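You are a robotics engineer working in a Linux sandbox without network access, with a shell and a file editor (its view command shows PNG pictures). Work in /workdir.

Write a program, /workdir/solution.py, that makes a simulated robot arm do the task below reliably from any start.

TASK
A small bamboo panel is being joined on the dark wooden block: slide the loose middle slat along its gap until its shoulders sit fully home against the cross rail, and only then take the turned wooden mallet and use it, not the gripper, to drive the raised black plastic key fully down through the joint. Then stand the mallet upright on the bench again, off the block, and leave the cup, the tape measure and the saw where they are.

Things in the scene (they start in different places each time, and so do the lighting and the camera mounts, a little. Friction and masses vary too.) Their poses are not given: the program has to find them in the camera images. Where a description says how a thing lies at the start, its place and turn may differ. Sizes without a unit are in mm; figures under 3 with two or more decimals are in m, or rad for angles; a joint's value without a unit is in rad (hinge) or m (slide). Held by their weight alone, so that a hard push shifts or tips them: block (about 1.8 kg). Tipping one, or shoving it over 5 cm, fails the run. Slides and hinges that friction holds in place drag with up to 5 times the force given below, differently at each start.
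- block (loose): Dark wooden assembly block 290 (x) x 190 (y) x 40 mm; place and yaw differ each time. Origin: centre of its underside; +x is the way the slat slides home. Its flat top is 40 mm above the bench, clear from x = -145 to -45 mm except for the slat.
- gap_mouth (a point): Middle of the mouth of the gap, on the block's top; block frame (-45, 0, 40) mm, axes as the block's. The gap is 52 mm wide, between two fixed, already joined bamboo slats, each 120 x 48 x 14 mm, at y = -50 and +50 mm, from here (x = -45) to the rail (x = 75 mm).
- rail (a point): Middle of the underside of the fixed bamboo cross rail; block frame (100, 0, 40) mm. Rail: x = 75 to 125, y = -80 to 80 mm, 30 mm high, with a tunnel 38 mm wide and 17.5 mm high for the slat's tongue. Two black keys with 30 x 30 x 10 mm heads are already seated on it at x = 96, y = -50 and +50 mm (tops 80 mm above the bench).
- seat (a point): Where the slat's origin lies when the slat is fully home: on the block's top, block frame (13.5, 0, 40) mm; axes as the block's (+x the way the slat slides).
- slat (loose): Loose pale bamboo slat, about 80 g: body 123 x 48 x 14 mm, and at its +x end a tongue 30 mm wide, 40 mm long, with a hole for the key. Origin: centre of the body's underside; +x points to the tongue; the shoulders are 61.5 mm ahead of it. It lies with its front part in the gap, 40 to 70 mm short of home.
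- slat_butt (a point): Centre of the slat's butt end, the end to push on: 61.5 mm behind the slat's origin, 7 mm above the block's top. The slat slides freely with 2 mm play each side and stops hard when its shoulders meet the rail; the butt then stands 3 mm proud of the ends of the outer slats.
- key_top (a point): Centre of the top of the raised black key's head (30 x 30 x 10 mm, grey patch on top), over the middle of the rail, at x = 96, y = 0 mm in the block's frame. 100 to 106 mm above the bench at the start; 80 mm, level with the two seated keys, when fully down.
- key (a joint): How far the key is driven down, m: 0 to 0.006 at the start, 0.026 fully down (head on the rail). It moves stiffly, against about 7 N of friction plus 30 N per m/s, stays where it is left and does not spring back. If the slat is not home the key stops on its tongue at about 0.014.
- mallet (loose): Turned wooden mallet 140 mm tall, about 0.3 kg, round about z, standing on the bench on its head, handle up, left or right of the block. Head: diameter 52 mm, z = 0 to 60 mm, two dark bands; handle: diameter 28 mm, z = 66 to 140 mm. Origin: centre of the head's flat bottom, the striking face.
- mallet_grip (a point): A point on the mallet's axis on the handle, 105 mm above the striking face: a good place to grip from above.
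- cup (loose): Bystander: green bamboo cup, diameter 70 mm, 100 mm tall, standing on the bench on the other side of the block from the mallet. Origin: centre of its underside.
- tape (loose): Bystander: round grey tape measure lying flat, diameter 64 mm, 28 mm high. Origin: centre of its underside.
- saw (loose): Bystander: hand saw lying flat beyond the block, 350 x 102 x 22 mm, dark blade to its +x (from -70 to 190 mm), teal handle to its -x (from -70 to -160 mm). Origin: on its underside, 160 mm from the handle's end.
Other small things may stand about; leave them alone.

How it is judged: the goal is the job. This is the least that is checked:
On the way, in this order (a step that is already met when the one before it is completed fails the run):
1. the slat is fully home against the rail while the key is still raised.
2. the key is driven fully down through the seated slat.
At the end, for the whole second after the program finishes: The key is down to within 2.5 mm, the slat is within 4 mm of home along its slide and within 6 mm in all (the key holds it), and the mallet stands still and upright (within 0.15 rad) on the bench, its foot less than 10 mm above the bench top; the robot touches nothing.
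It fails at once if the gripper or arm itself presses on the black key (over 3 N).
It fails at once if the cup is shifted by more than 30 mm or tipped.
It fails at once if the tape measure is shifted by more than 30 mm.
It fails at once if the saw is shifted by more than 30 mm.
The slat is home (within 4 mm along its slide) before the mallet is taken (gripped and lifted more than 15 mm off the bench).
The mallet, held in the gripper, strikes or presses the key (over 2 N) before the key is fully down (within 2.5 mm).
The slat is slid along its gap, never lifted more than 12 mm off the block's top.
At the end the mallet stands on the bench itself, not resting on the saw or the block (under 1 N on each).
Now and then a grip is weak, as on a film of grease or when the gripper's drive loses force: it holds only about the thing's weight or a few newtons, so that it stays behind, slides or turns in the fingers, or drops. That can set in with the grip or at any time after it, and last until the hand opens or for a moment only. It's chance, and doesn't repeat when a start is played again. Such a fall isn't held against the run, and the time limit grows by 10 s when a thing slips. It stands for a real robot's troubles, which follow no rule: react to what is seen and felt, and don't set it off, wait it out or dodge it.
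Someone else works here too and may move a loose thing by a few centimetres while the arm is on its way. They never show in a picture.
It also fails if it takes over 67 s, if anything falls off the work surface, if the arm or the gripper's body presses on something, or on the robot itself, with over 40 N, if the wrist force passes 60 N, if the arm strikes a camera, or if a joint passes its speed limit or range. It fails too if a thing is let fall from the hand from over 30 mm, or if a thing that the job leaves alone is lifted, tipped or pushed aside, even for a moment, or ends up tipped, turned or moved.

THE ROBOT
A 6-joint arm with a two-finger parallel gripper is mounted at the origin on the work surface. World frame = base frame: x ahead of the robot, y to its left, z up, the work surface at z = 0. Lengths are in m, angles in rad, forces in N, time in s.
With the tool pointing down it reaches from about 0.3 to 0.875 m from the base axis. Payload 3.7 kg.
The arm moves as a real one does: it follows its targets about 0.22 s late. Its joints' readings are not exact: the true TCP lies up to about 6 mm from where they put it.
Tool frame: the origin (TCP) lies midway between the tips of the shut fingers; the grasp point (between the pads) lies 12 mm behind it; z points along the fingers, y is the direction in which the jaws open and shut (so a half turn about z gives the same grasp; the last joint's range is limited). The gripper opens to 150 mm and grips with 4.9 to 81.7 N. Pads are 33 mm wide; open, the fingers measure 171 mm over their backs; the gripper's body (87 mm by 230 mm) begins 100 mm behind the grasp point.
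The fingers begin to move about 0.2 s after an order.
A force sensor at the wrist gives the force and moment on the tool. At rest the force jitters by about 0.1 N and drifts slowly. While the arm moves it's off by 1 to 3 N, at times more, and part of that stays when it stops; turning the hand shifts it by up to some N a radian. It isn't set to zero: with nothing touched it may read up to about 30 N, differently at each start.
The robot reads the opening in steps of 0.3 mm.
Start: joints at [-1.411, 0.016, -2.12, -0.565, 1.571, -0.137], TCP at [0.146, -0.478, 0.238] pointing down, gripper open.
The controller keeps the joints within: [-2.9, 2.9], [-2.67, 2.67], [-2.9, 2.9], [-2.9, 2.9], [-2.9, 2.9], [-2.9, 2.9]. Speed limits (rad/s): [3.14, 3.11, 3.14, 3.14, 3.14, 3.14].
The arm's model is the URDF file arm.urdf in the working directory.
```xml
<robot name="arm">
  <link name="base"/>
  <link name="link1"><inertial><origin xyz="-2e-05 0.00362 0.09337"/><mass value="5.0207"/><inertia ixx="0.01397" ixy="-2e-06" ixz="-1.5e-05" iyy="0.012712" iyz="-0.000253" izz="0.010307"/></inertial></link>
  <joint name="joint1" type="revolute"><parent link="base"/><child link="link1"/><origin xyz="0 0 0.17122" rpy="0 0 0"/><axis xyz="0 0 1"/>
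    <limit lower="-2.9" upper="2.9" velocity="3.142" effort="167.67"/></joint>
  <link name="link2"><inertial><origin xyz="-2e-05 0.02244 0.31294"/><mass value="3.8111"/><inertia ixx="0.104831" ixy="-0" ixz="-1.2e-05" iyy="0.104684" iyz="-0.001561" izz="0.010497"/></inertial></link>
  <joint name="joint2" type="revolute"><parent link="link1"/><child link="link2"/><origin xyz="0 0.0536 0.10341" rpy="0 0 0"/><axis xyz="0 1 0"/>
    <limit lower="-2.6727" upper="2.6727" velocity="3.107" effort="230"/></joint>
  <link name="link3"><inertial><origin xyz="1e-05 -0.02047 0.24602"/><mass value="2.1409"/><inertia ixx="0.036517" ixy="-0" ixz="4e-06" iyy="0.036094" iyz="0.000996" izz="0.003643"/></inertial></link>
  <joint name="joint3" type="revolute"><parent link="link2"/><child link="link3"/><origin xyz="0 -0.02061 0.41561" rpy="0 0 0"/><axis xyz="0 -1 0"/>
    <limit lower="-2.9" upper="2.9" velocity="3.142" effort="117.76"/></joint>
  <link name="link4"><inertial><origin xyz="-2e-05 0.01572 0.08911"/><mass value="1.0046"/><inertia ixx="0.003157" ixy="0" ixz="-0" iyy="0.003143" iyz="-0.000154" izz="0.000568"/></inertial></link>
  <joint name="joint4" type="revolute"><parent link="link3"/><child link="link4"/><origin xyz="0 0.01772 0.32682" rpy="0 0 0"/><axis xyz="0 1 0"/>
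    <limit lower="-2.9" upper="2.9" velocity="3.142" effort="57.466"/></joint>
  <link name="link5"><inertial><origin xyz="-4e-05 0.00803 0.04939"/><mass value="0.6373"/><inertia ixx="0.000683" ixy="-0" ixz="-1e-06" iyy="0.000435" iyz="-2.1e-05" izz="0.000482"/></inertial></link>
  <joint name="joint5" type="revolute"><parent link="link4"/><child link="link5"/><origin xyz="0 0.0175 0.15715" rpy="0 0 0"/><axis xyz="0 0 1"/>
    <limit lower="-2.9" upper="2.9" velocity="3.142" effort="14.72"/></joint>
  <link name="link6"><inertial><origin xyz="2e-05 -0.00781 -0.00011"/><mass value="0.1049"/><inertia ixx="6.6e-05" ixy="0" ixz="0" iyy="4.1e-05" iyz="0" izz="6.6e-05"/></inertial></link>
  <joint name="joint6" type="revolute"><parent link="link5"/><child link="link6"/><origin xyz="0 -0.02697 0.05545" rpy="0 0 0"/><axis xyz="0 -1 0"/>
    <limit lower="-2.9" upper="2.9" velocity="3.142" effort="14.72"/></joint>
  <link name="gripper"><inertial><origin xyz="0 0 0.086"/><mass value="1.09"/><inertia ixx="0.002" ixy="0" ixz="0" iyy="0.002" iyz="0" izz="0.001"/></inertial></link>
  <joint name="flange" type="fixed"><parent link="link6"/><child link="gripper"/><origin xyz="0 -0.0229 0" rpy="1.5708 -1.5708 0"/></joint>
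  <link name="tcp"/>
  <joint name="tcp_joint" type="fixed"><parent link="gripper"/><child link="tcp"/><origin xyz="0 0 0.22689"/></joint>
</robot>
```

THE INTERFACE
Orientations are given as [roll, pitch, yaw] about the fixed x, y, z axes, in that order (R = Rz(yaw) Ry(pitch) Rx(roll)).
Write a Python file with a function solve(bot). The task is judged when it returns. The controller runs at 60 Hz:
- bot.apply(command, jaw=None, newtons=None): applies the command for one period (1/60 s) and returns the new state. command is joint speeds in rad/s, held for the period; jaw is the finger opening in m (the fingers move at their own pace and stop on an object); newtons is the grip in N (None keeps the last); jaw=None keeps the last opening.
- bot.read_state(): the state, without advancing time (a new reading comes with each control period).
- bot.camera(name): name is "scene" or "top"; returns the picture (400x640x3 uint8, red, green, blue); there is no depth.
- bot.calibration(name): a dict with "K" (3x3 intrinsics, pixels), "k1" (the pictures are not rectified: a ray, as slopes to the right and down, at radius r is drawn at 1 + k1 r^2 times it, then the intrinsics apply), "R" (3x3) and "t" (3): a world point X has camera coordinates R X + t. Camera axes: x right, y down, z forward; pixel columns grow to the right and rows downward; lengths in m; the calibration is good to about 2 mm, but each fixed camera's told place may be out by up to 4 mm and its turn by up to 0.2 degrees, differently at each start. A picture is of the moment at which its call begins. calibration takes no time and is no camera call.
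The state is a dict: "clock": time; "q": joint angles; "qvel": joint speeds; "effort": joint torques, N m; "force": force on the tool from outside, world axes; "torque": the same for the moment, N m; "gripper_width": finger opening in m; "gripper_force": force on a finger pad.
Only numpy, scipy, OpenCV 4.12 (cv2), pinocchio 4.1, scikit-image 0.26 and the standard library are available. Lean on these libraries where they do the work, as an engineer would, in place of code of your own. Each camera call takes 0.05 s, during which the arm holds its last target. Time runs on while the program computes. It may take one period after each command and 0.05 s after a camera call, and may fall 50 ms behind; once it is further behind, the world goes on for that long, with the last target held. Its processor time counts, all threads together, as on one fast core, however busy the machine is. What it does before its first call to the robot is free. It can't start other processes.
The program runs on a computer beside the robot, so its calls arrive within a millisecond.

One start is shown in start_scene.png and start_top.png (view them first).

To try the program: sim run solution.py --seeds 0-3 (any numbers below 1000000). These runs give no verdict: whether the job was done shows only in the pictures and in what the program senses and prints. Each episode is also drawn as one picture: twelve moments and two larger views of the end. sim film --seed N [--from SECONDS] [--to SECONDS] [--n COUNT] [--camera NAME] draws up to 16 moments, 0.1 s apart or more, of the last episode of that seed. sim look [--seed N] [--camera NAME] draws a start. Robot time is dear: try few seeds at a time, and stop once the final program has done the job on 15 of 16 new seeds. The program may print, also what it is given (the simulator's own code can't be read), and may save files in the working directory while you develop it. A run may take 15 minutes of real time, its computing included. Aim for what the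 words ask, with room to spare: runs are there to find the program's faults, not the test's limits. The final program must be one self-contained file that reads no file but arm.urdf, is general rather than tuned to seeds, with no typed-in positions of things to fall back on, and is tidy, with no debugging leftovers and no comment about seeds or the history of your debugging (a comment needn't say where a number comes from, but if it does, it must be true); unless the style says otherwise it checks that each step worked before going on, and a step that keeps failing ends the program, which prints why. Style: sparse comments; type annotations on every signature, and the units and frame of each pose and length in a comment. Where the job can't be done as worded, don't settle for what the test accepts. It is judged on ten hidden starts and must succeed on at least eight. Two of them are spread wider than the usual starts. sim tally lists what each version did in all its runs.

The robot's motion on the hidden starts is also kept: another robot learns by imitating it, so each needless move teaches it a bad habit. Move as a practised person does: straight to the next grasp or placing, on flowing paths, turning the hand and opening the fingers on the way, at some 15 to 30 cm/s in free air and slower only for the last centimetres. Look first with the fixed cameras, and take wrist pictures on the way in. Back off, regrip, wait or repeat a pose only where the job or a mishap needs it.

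View /workdir/start_scene.png

View /workdir/start_top.png

```bash
cd /workdir; ls -la; sim --help; sim run --help; sim look --help; sim film --help; nproc; python3 --version; cat arm.urdf | wc
```

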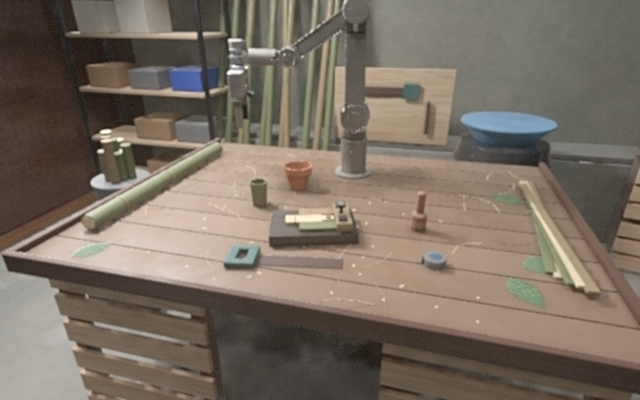

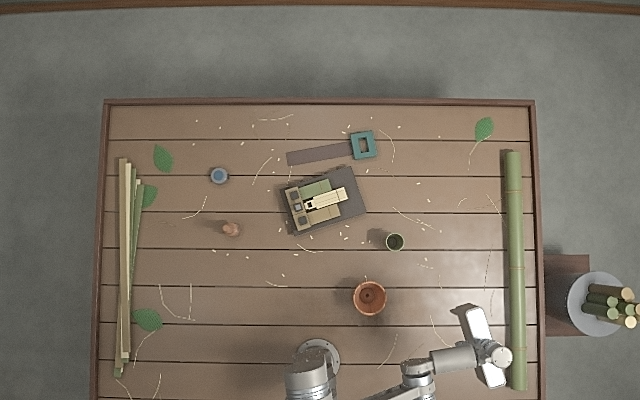

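```text
total 700
drwxr-xr-x  3 agent agent   4096 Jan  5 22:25 .
drwxr-xr-x 23 root  root    4096 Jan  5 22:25 ..
-rw-r--r--  1 agent agent   3048 Jan  1  1970 arm.urdf
drwxr-xr-x  2 agent agent   4096 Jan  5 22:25 pics
-rw-r--r--  1 agent agent 348019 Jan  1  1970 start_scene.png
-rw-r--r--  1 agent agent 348607 Jan  1  1970 start_top.png
usage: sim [-h] {run,look,film,tally} ...

positional arguments:
  {run,look,film,tally}

options:
  -h, --help            show this help message and exit
usage: sim run [-h] [--seeds SEEDS] [--film] program

positional arguments:
  program

options:
  -h, --help     show this help message and exit
  --seeds SEEDS
  --film
usage: sim look [-h] [--seed SEED] [--camera CAMERA]

options:
  -h, --help       show this help message and exit
  --seed SEED
  --camera CAMERA
usage: sim film [-h] [--seed SEED] [--from START] [--to STOP] [--n N]
                [--camera CAMERA]

options:
  -h, --help       show this help message and exit
  --seed SEED
  --from START
  --to STOP
  --n N
  --camera CAMERA
4
Python 3.13.15
     24     224    3048
```

```bash
cd /workdir; sim look --seed 1; sim look --seed 2 --camera top; ls -la pics; sim tally
```

```text
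picture: /workdir/pics/look_1.png
picture: /workdir/pics/look_2.png
total 696
drwxr-xr-x 2 agent agent   4096 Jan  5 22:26 .
drwxr-xr-x 3 agent agent   4096 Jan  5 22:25 ..
-rw-r--r-- 1 agent agent 351135 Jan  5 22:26 look_1.png
-rw-r--r-- 1 agent agent 352132 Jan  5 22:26 look_2.png
no runs yet
```

```bash
cd /workdir; mkdir -p data; cat > capture.py <<'E'
import numpy as np, pickle, glob, time
def solve(bot):
    d={'state':bot.read_state()}
    for n in ('scene','top'):
        d[n]=[bot.camera(n) for _ in range(4)]
        d['cal_'+n]=bot.calibration(n)
    tag='%08d'%(int(abs(np.sum(d['cal_top']['t']))*1e12)%10**8)
    pickle.dump(d,open(f'data/cap_{tag}.pkl','wb'))
    print(tag, d['cal_top'],d['cal_scene'],d['state'])
E
time sim run capture.py --seeds 0-3; ls data pics
```

```text
seed 0: ran (1.7 s)
  peaks (forces smoothed over 0.04 s; joint_speed as a share of its limit): {'wrist_N': 0.02, 'joint_speed': 0.0}
  printed:
    59268916 {'K': array([[443.58194477,   0.        , 321.65166907],
           [  0.        , 443.58194477, 205.4800472 ],
           [  0.        ,   0.        ,   1.        ]]), 'k1': -0.07912384477198674, 'R': array([[ 1.24747868e-02, -9.99922012e-01,  5.91931939e-04],
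           [-9.93360282e-01, -1.24606277e-02, -1.14368190e-01],
           [ 1.14366647e-01,  8.38717115e-04, -9.93438255e-01]]), 't': array([-0.01842503,  0.59516516,  1.65111915])} {'K': array([[401.9319844 ,   0.        , 317.54512562],
           [  0.        , 401.9319844 , 203.01956851],
           [  0.        ,   0.        ,   1.        ]]), 'k1': 0.026758992226710365, 'R': array([[-0.25916905,  0.96580853,  0.00672932],
           [ 0.42474297,  0.12022923, -0.89729501],
           [-0.86742424, -0.22969287, -0.44138008]]), 't': array([ 0.16510556, -0.17404752,  1.89247716])} {'clock': 0.0, 'q': array([-1.41082797,  0.01638762, -2.12041804, -0.56426571,  1.57080021,
           -0.13687253]), 'qvel': array([ 0.00037976, -0.00018761, -0.00062414,  0.00061393, -0.00047078,
            0.00011754]), 'effort': array([ 1.25758958e-02, -1.72193699e+01,  1.68130626e+01, -4.78629191e+00,
           -4.55154773e-03,  6.08574324e-03]), 'force': array([  4.4261056 ,   8.6292537 , -14.46179972]), 'torque': array([ 0.29439936, -0.0113521 ,  0.08421783]), 'gripper_force': 0.0, 'gripper_width': 0.149872}
seed 1: ran (1.7 s)
  peaks (forces smoothed over 0.04 s; joint_speed as a share of its limit): {'wrist_N': 0.02, 'joint_speed': 0.0}
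  printed:
    05383633 {'K': array([[443.58194477,   0.        , 321.65166907],
           [  0.        , 443.58194477, 205.4800472 ],
           [  0.        ,   0.        ,   1.        ]]), 'k1': -0.07912384477198674, 'R': array([[ 0.01417584, -0.9997261 ,  0.01862195],
           [-0.99296285, -0.01626497, -0.11730404],
           [ 0.1175748 , -0.01682802, -0.99292144]]), 't': array([-0.02971202,  0.60017936,  1.63243805])} {'K': array([[401.9319844 ,   0.        , 317.54512562],
           [  0.        , 401.9319844 , 203.01956851],
           [  0.        ,   0.        ,   1.        ]]), 'k1': 0.026758992226710365, 'R': array([[-0.27236018,  0.9620065 , -0.0190637 ],
           [ 0.44521402,  0.10843388, -0.88883439],
           [-0.85299731, -0.25057052, -0.45783185]]), 't': array([ 0.18300836, -0.20493803,  1.87632058])} {'clock': 0.0, 'q': array([-1.41079419,  0.01641858, -2.12046515, -0.56429933,  1.57080976,
           -0.13678318]), 'qvel': array([-0.00010112,  0.00015138, -0.00052157,  0.00087441,  0.00086737,
            0.00072431]), 'effort': array([ 1.58898312e-02, -1.72394092e+01,  1.68206261e+01, -4.78402243e+00,
            1.23355297e-02,  1.42039787e-02]), 'force': array([ 1.31882131, -8.1393363 , -3.72681835]), 'torque': array([ 0.02984513, -0.00038007,  0.02384965]), 'gripper_force': 0.0, 'gripper_width': 0.149872}
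seed 2: ran (1.7 s)
  peaks (forces smoothed over 0.04 s; joint_speed as a share of its limit): {'wrist_N': 0.02, 'joint_speed': 0.0}
  printed:
    01393446 {'K': array([[443.58194477,   0.        , 321.65166907],
           [  0.        , 443.58194477, 205.4800472 ],
           [  0.        ,   0.        ,   1.        ]]), 'k1': -0.07912384477198674, 'R': array([[ 2.66201125e-03, -9.99769216e-01, -2.13173283e-02],
           [-9.93674161e-01, -2.51264442e-04, -1.12301378e-01],
           [ 1.12270104e-01,  2.14814259e-02, -9.93445505e-01]]), 't': array([0.01480943, 0.58785536, 1.6352366 ])} {'K': array([[401.9319844 ,   0.        , 317.54512562],
           [  0.        , 401.9319844 , 203.01956851],
           [  0.        ,   0.        ,   1.        ]]), 'k1': 0.026758992226710365, 'R': array([[-0.27736209,  0.96062683,  0.01632063],
           [ 0.41485176,  0.13506762, -0.89980818],
           [-0.86658427, -0.24280203, -0.43598037]]), 't': array([ 0.16108198, -0.15468005,  1.87242141])} {'clock': 0.0, 'q': array([-1.41074872,  0.01641974, -2.12044342, -0.56426886,  1.570773  ,
           -0.13675607]), 'qvel': array([-0.00018784, -0.00028279,  0.00051447,  0.00115425,  0.00053042,
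           -0.00039379]), 'effort': array([ 1.26307946e-02, -1.72528799e+01,  1.68124654e+01, -4.78659656e+00,
           -3.16489213e-03, -1.10350991e-02]), 'force': array([ -0.32983526,  -3.1732737 , -12.38752389]), 'torque': array([ 0.06275661, -0.18756435,  0.04760977]), 'gripper_force': 0.0, 'gripper_width': 0.149872}
seed 3: ran (1.7 s)
  peaks (forces smoothed over 0.04 s; joint_speed as a share of its limit): {'wrist_N': 0.02, 'joint_speed': 0.0}
  printed:
    04858190 {'K': array([[443.58194477,   0.        , 321.65166907],
           [  0.        , 443.58194477, 205.4800472 ],
           [  0.        ,   0.        ,   1.        ]]), 'k1': -0.07912384477198674, 'R': array([[ 0.01482795, -0.99988568, -0.00295885],
           [-0.99621421, -0.01451987, -0.08571123],
           [ 0.08565847,  0.00421857, -0.99631563]]), 't': array([-0.02507964,  0.57545648,  1.68112801])} {'K': array([[401.9319844 ,   0.        , 317.54512562],
           [  0.        , 401.9319844 , 203.01956851],
           [  0.        ,   0.        ,   1.        ]]), 'k1': 0.026758992226710365, 'R': array([[-0.28341792,  0.95898959, -0.00364022],
           [ 0.41038342,  0.11785142, -0.90426572],
           [-0.8667524 , -0.25777899, -0.42695463]]), 't': array([ 0.19082905, -0.14456326,  1.88566422])} {'clock': 0.0, 'q': array([-1.41078148,  0.01641366, -2.12047716, -0.5642727 ,  1.57085522,
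           -0.13680098]), 'qvel': array([-3.02360799e-04,  3.76248101e-04,  1.48356921e-04,  1.29267998e-03,
           -2.83179730e-05, -2.30485452e-04]), 'effort': array([-1.59647642e-04, -1.72755120e+01,  1.68090226e+01, -4.76945177e+00,
            4.04647302e-03, -2.21854017e-03]), 'force': array([ 4.04654947, -0.06587401,  0.28101049]), 'torque': array([-0.00980441, -0.05068565,  0.03861391]), 'gripper_force': 0.0, 'gripper_width': 0.149872}
4 run
data:
cap_01393446.pkl
cap_04858190.pkl
cap_05383633.pkl
cap_59268916.pkl

pics:
look_1.png
look_2.png

real	0m4.721s
user	0m0.023s
sys	0m0.018s
```

```bash
cd /workdir; i=0; for t in 59268916 05383633 01393446 04858190; do mv data/cap_$t.pkl data/s$i.pkl; i=$((i+1)); done
sed -i 's/print(tag.*/print("TAG",tag)/' capture.py
sim run capture.py --seeds 4-23 > cap.log; grep TAG cap.log | awk '{print $2}' | while read t; do mv data/cap_$t.pkl data/s$i.pkl; i=$((i+1)); done; ls data
cat > mont.py <<'E'
import pickle,cv2,numpy as np
for cam,box in (('top',(170,90,490,340)),('scene',(170,140,490,320))):
  for k in range(2):
    ims=[]
    for s in range(12*k,12*k+12):
        d=pickle.load(open(f'data/s{s}.pkl','rb'))
        im=d[cam][0][box[1]:box[3],box[0]:box[2],::-1]
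        im=cv2.resize(im,None,fx=1.6,fy=1.6,interpolation=cv2.INTER_CUBIC)
        cv2.putText(im,str(s),(5,20),0,.7,(0,255,255),2)
        ims.append(im)
    cv2.imwrite(f'pics/m_{cam}{k}.png',np.vstack([np.hstack(ims[i:i+4]) for i in range(0,12,4)]))
E
python3 mont.py
```

View /workdir/pics/m_top0.png

View /workdir/pics/m_top1.png

View /workdir/pics/m_scene0.png

```text
s0.pkl
s1.pkl
s10.pkl
s11.pkl
s12.pkl
s13.pkl
s14.pkl
s15.pkl
s16.pkl
s17.pkl
s18.pkl
s19.pkl
s2.pkl
s20.pkl
s21.pkl
s22.pkl
s23.pkl
s3.pkl
s4.pkl
s5.pkl
s6.pkl
s7.pkl
s8.pkl
s9.pkl
```

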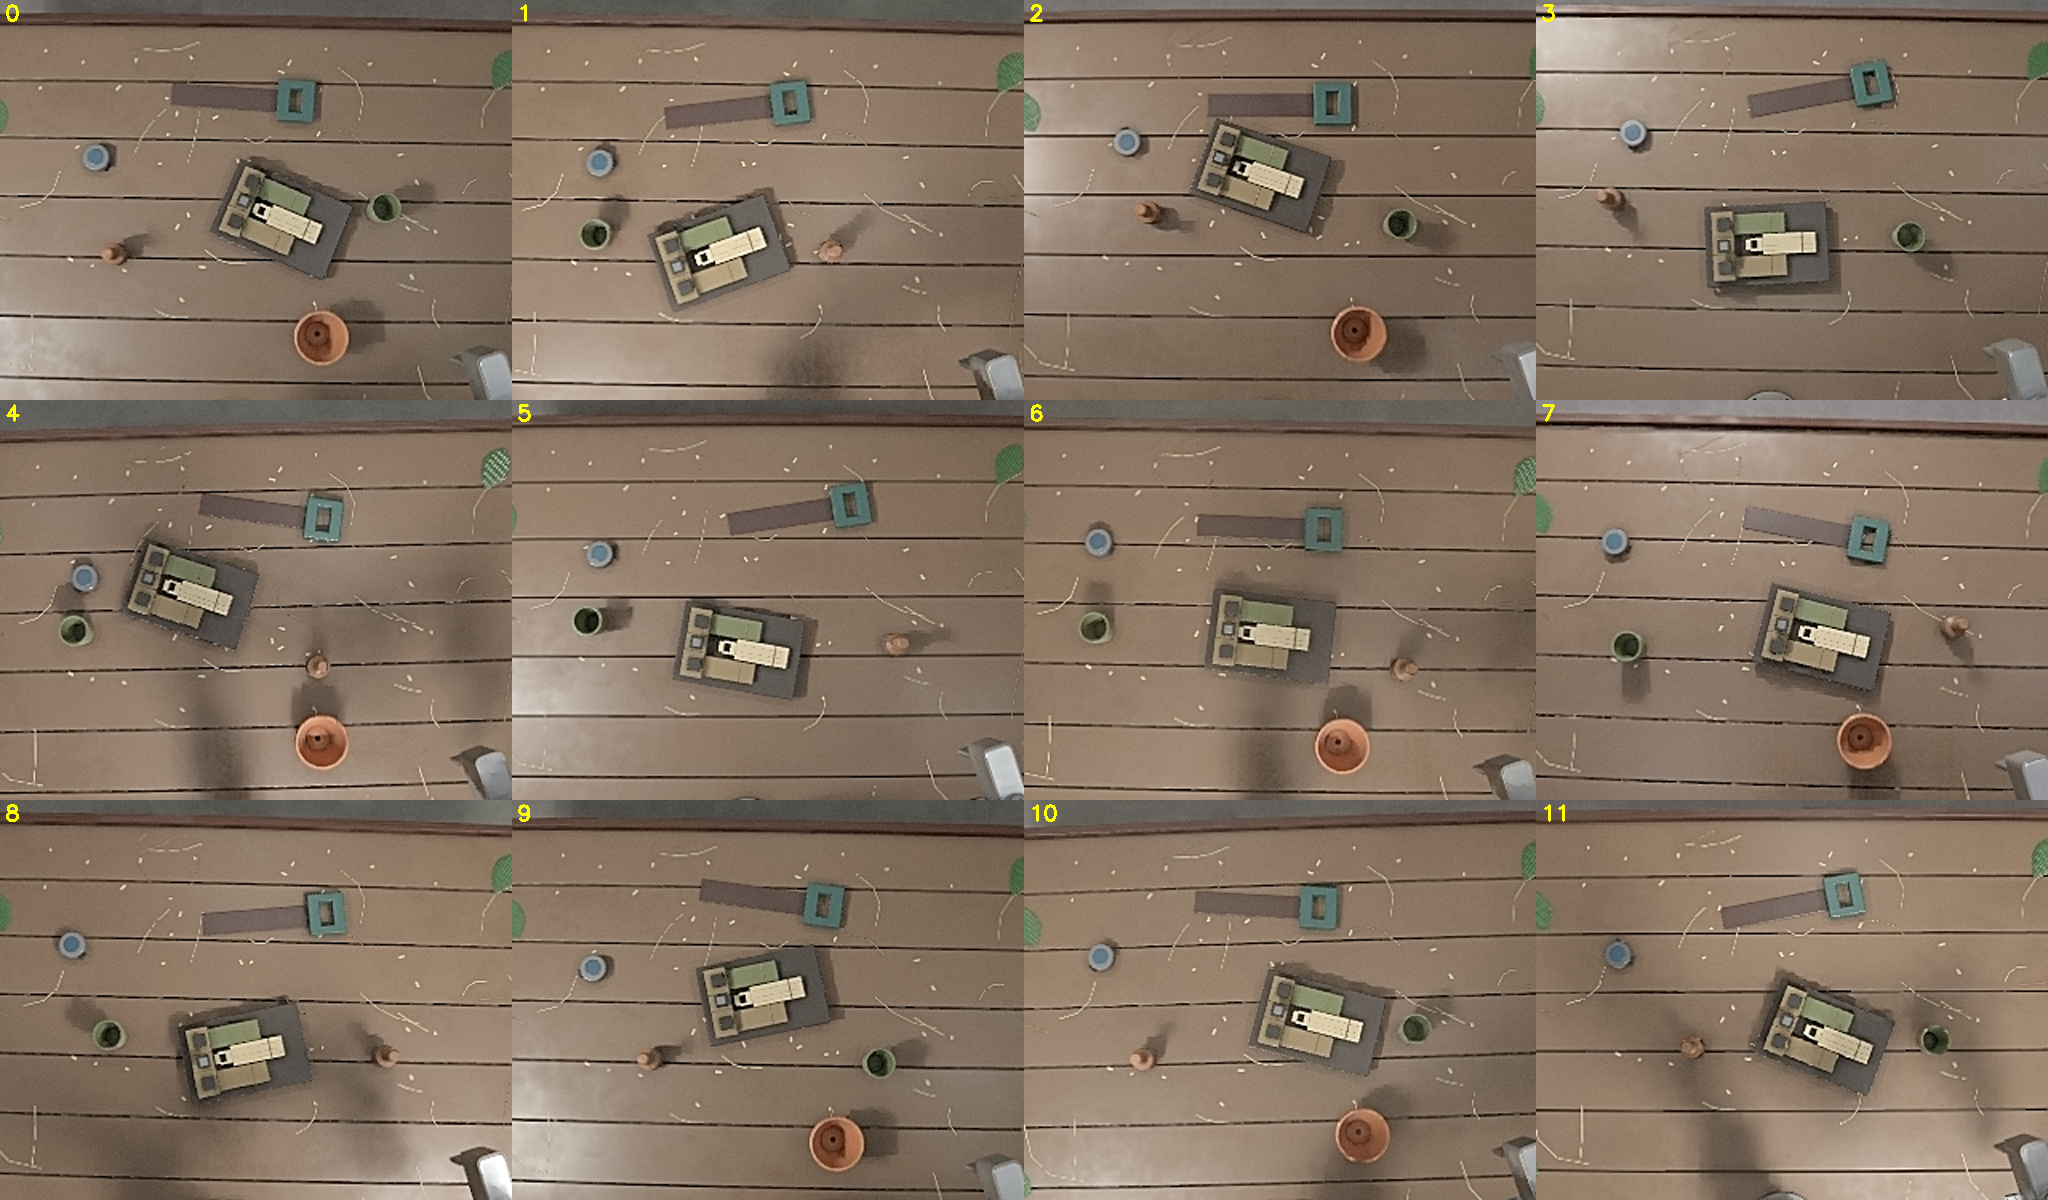

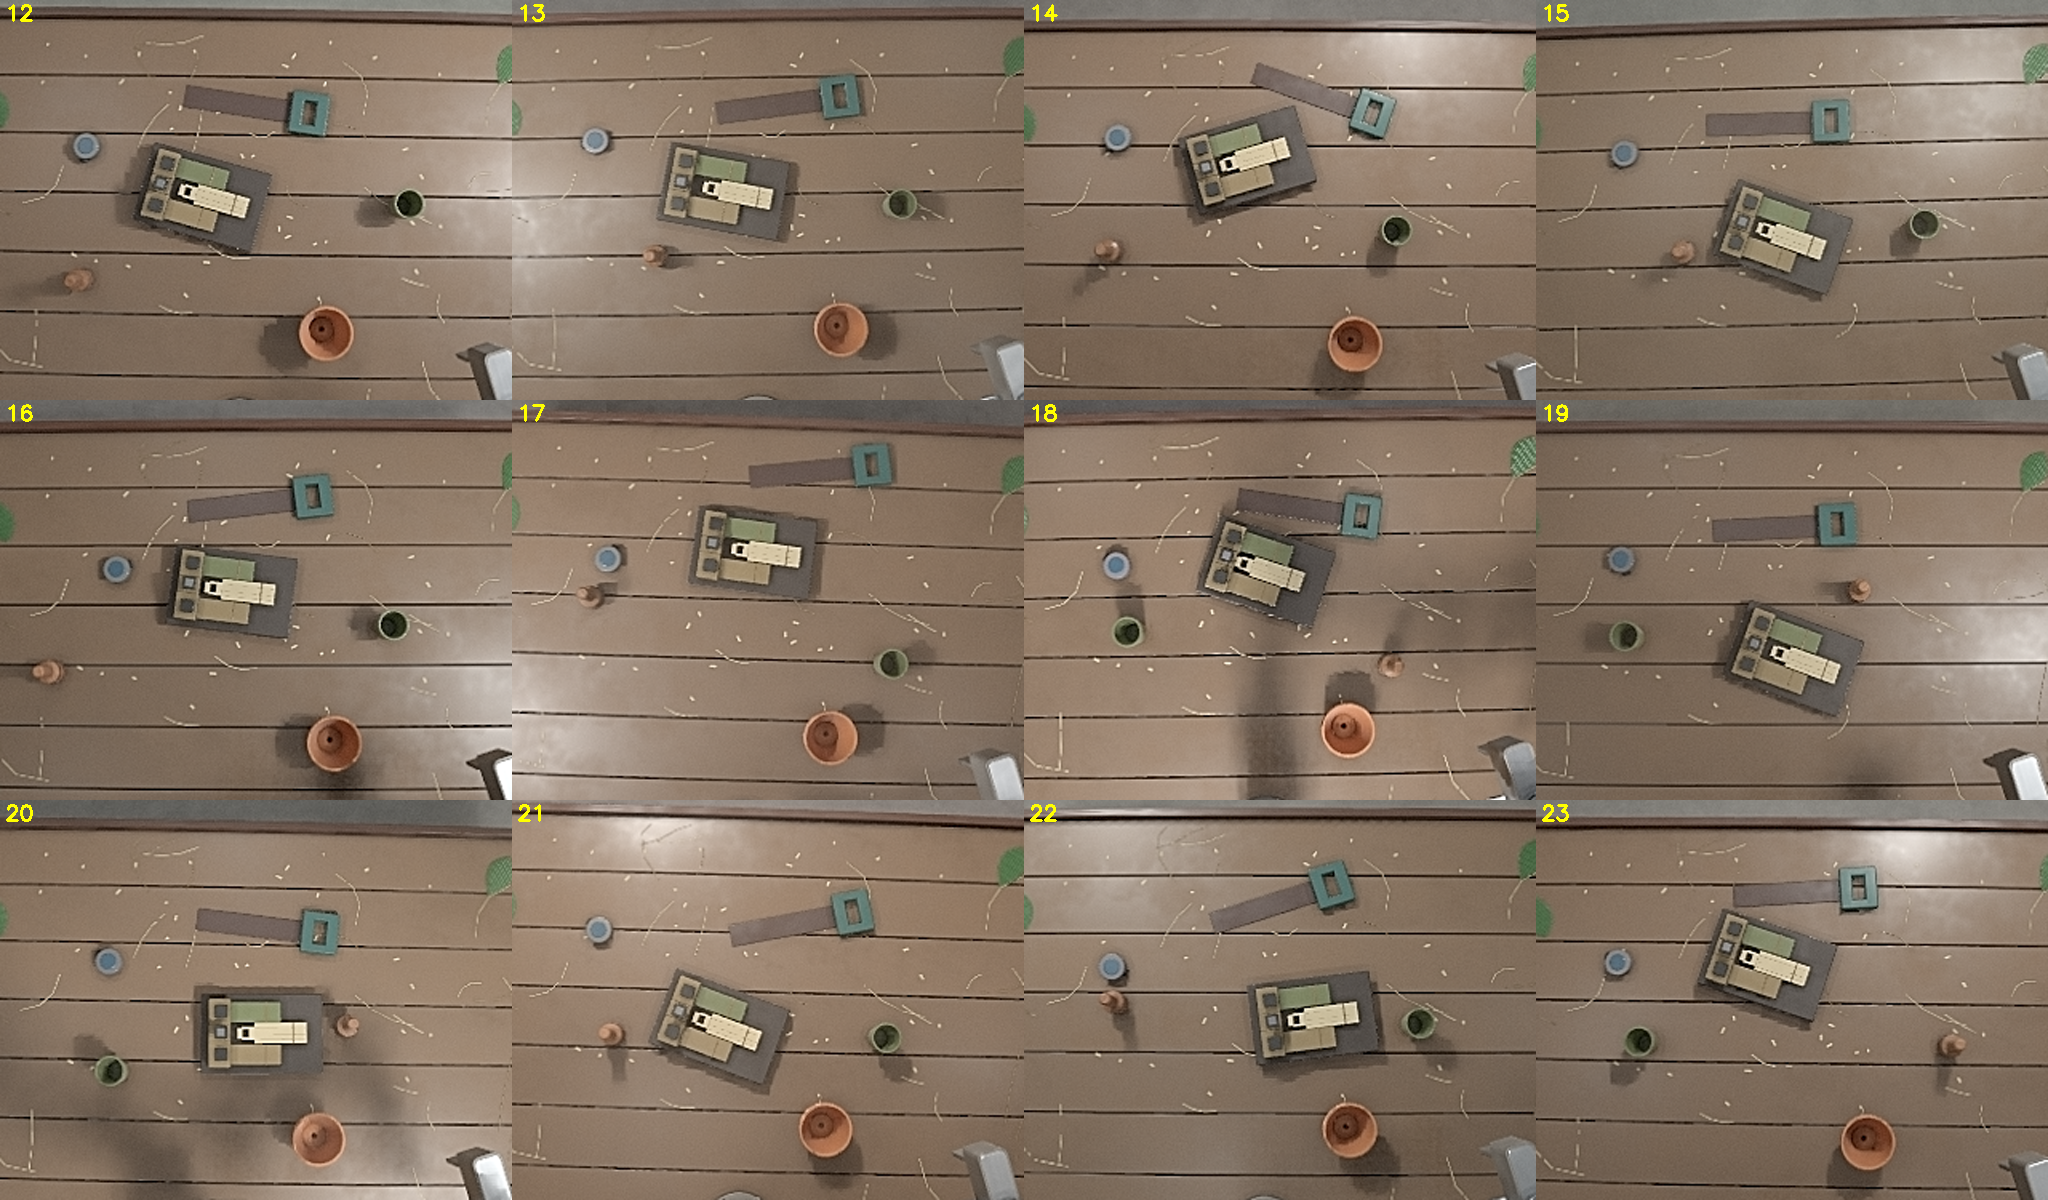

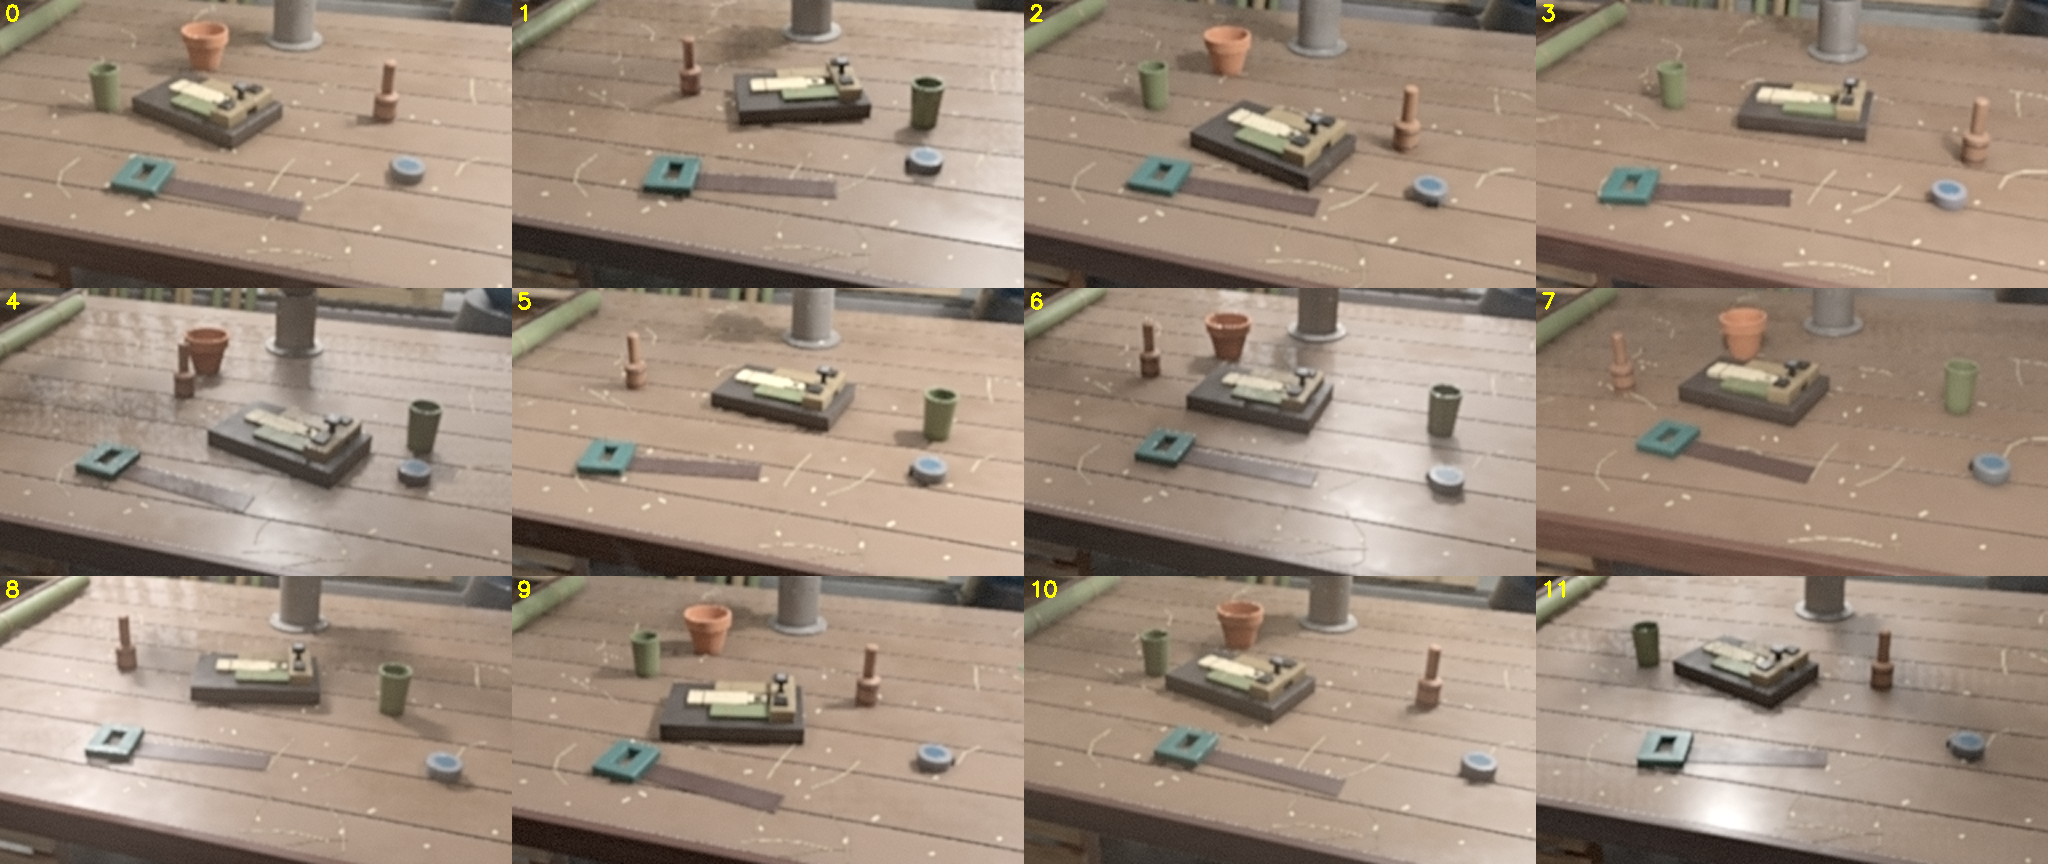

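```bash
cd /workdir; cat > z.py <<'E'
import pickle,cv2,numpy as np
mp={0:(114,253),1:(831-512,250),2:(1148-1024,212),3:(1610-1536,199),4:(317,265),5:(897-512,243),6:(1404-1024,268),7:(1955-1536,227),8:(386,256),9:(650-512,259),10:(1143-1024,259),11:(1692-1536,247),
12:(79,280),13:(655-512,256),14:(1108-1024,251),15:(1683-1536,251),16:(48,271),17:(590-512,196),18:(1391-1024,264),19:(1858-1536,190),20:(347,226),21:(611-512,233),22:(1112-1024,201),23:(1951-1536,245)}
def proj(c,X):
    p=c['R']@X+c['t'];u=p[:2]/p[2];u=u*(1+c['k1']*u@u);return c['K'][:2,:2]@u+c['K'][:2,2]
def back(c,px,z):
    d=(np.array(px)-c['K'][:2,2])/c['K'][0,0];u=d.copy()
    for _ in range(9):u=d/(1+c['k1']*u@u)
    r=c['R'].T@np.r_[u,1];o=-c['R'].T@c['t'];return o+r*(z-o[2])/r[2]
rows=[];gt={}
for s,(a,b) in mp.items():
    d=pickle.load(open(f'data/s{s}.pkl','rb'))
    X=back(d['cal_top'],(a/1.6+170,b/1.6+90),.07);gt[s]=X
    t=[]
    for cam in('top','scene'):
        u=proj(d['cal_'+cam],X)
        im=cv2.getRectSubPix(d[cam][0],(28,56),tuple(np.round(u)+.5))
        t.append(cv2.resize(im[...,::-1],None,fx=5,fy=5,interpolation=cv2.INTER_NEAREST))
    rows.append(np.hstack(t))
    print(s,X.round(3), np.std(d['top'][0].astype(float)-d['top'][1]).round(2),np.std(d['scene'][0].astype(float)-d['scene'][1]).round(2))
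print([-d['cal_'+c]['R'].T@d['cal_'+c]['t'] for c in('top','scene')])
pickle.dump(gt,open('data/gt.pk','wb'))
cv2.imwrite('pics/z.png',np.vstack([np.hstack(rows[i:i+6]) for i in range(0,24,6)]))
t=[]
for s,c in((3,(316,243)),(20,(332,236))):
    d=pickle.load(open(f'data/s{s}.pkl','rb'))
    X=back(d['cal_top'],c,.04)
    t.append(np.hstack([cv2.resize(cv2.getRectSubPix(d[cam][0],(110,70),tuple(np.round(proj(d['cal_'+cam],X))+.5))[...,::-1],None,fx=8,fy=8,interpolation=cv2.INTER_NEAREST) for cam in('top','scene')]))
cv2.imwrite('pics/z2.png',np.vstack(t))
E
python3 z.py
```

View /workdir/pics/z.png

View /workdir/pics/z2.png

```text
0 [0.429 0.284 0.07 ] 3.39 2.82
1 [ 0.449 -0.197  0.07 ] 3.25 3.06
2 [0.521 0.288 0.07 ] 3.43 2.94
3 [0.533 0.379 0.07 ] 3.36 2.67
4 [ 0.419 -0.188  0.07 ] 3.2 3.12
5 [ 0.448 -0.352  0.07 ] 3.37 2.93
6 [ 0.423 -0.337  0.07 ] 3.25 3.03
7 [ 0.51  -0.402  0.07 ] 3.2 2.83
8 [ 0.432 -0.346  0.07 ] 3.34 2.94
9 [0.432 0.24  0.07 ] 3.46 3.03
10 [0.429 0.309 0.07 ] 3.17 3.07
11 [0.424 0.21  0.07 ] 3.09 3.59
12 [0.357 0.375 0.07 ] 3.24 2.82
13 [0.424 0.236 0.07 ] 3.29 2.63
14 [0.452 0.373 0.07 ] 3.38 4.59
15 [0.456 0.215 0.07 ] 3.33 2.71
16 [0.401 0.452 0.07 ] 3.39 3.09
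17 [0.55  0.376 0.07 ] 3.2 4.99
18 [ 0.394 -0.296  0.07 ] 3.23 3.26
19 [ 0.596 -0.201  0.07 ] 3.42 3.01
20 [ 0.508 -0.265  0.07 ] 3.2 2.84
21 [0.461 0.315 0.07 ] 3.12 2.86
22 [0.536 0.354 0.07 ] 3.33 4.23
23 [ 0.467 -0.385  0.07 ] 3.38 2.6
[array([ 0.41059469, -0.02753433,  1.69551995]), array([1.76196548, 0.3057298 , 0.65700609])]
```

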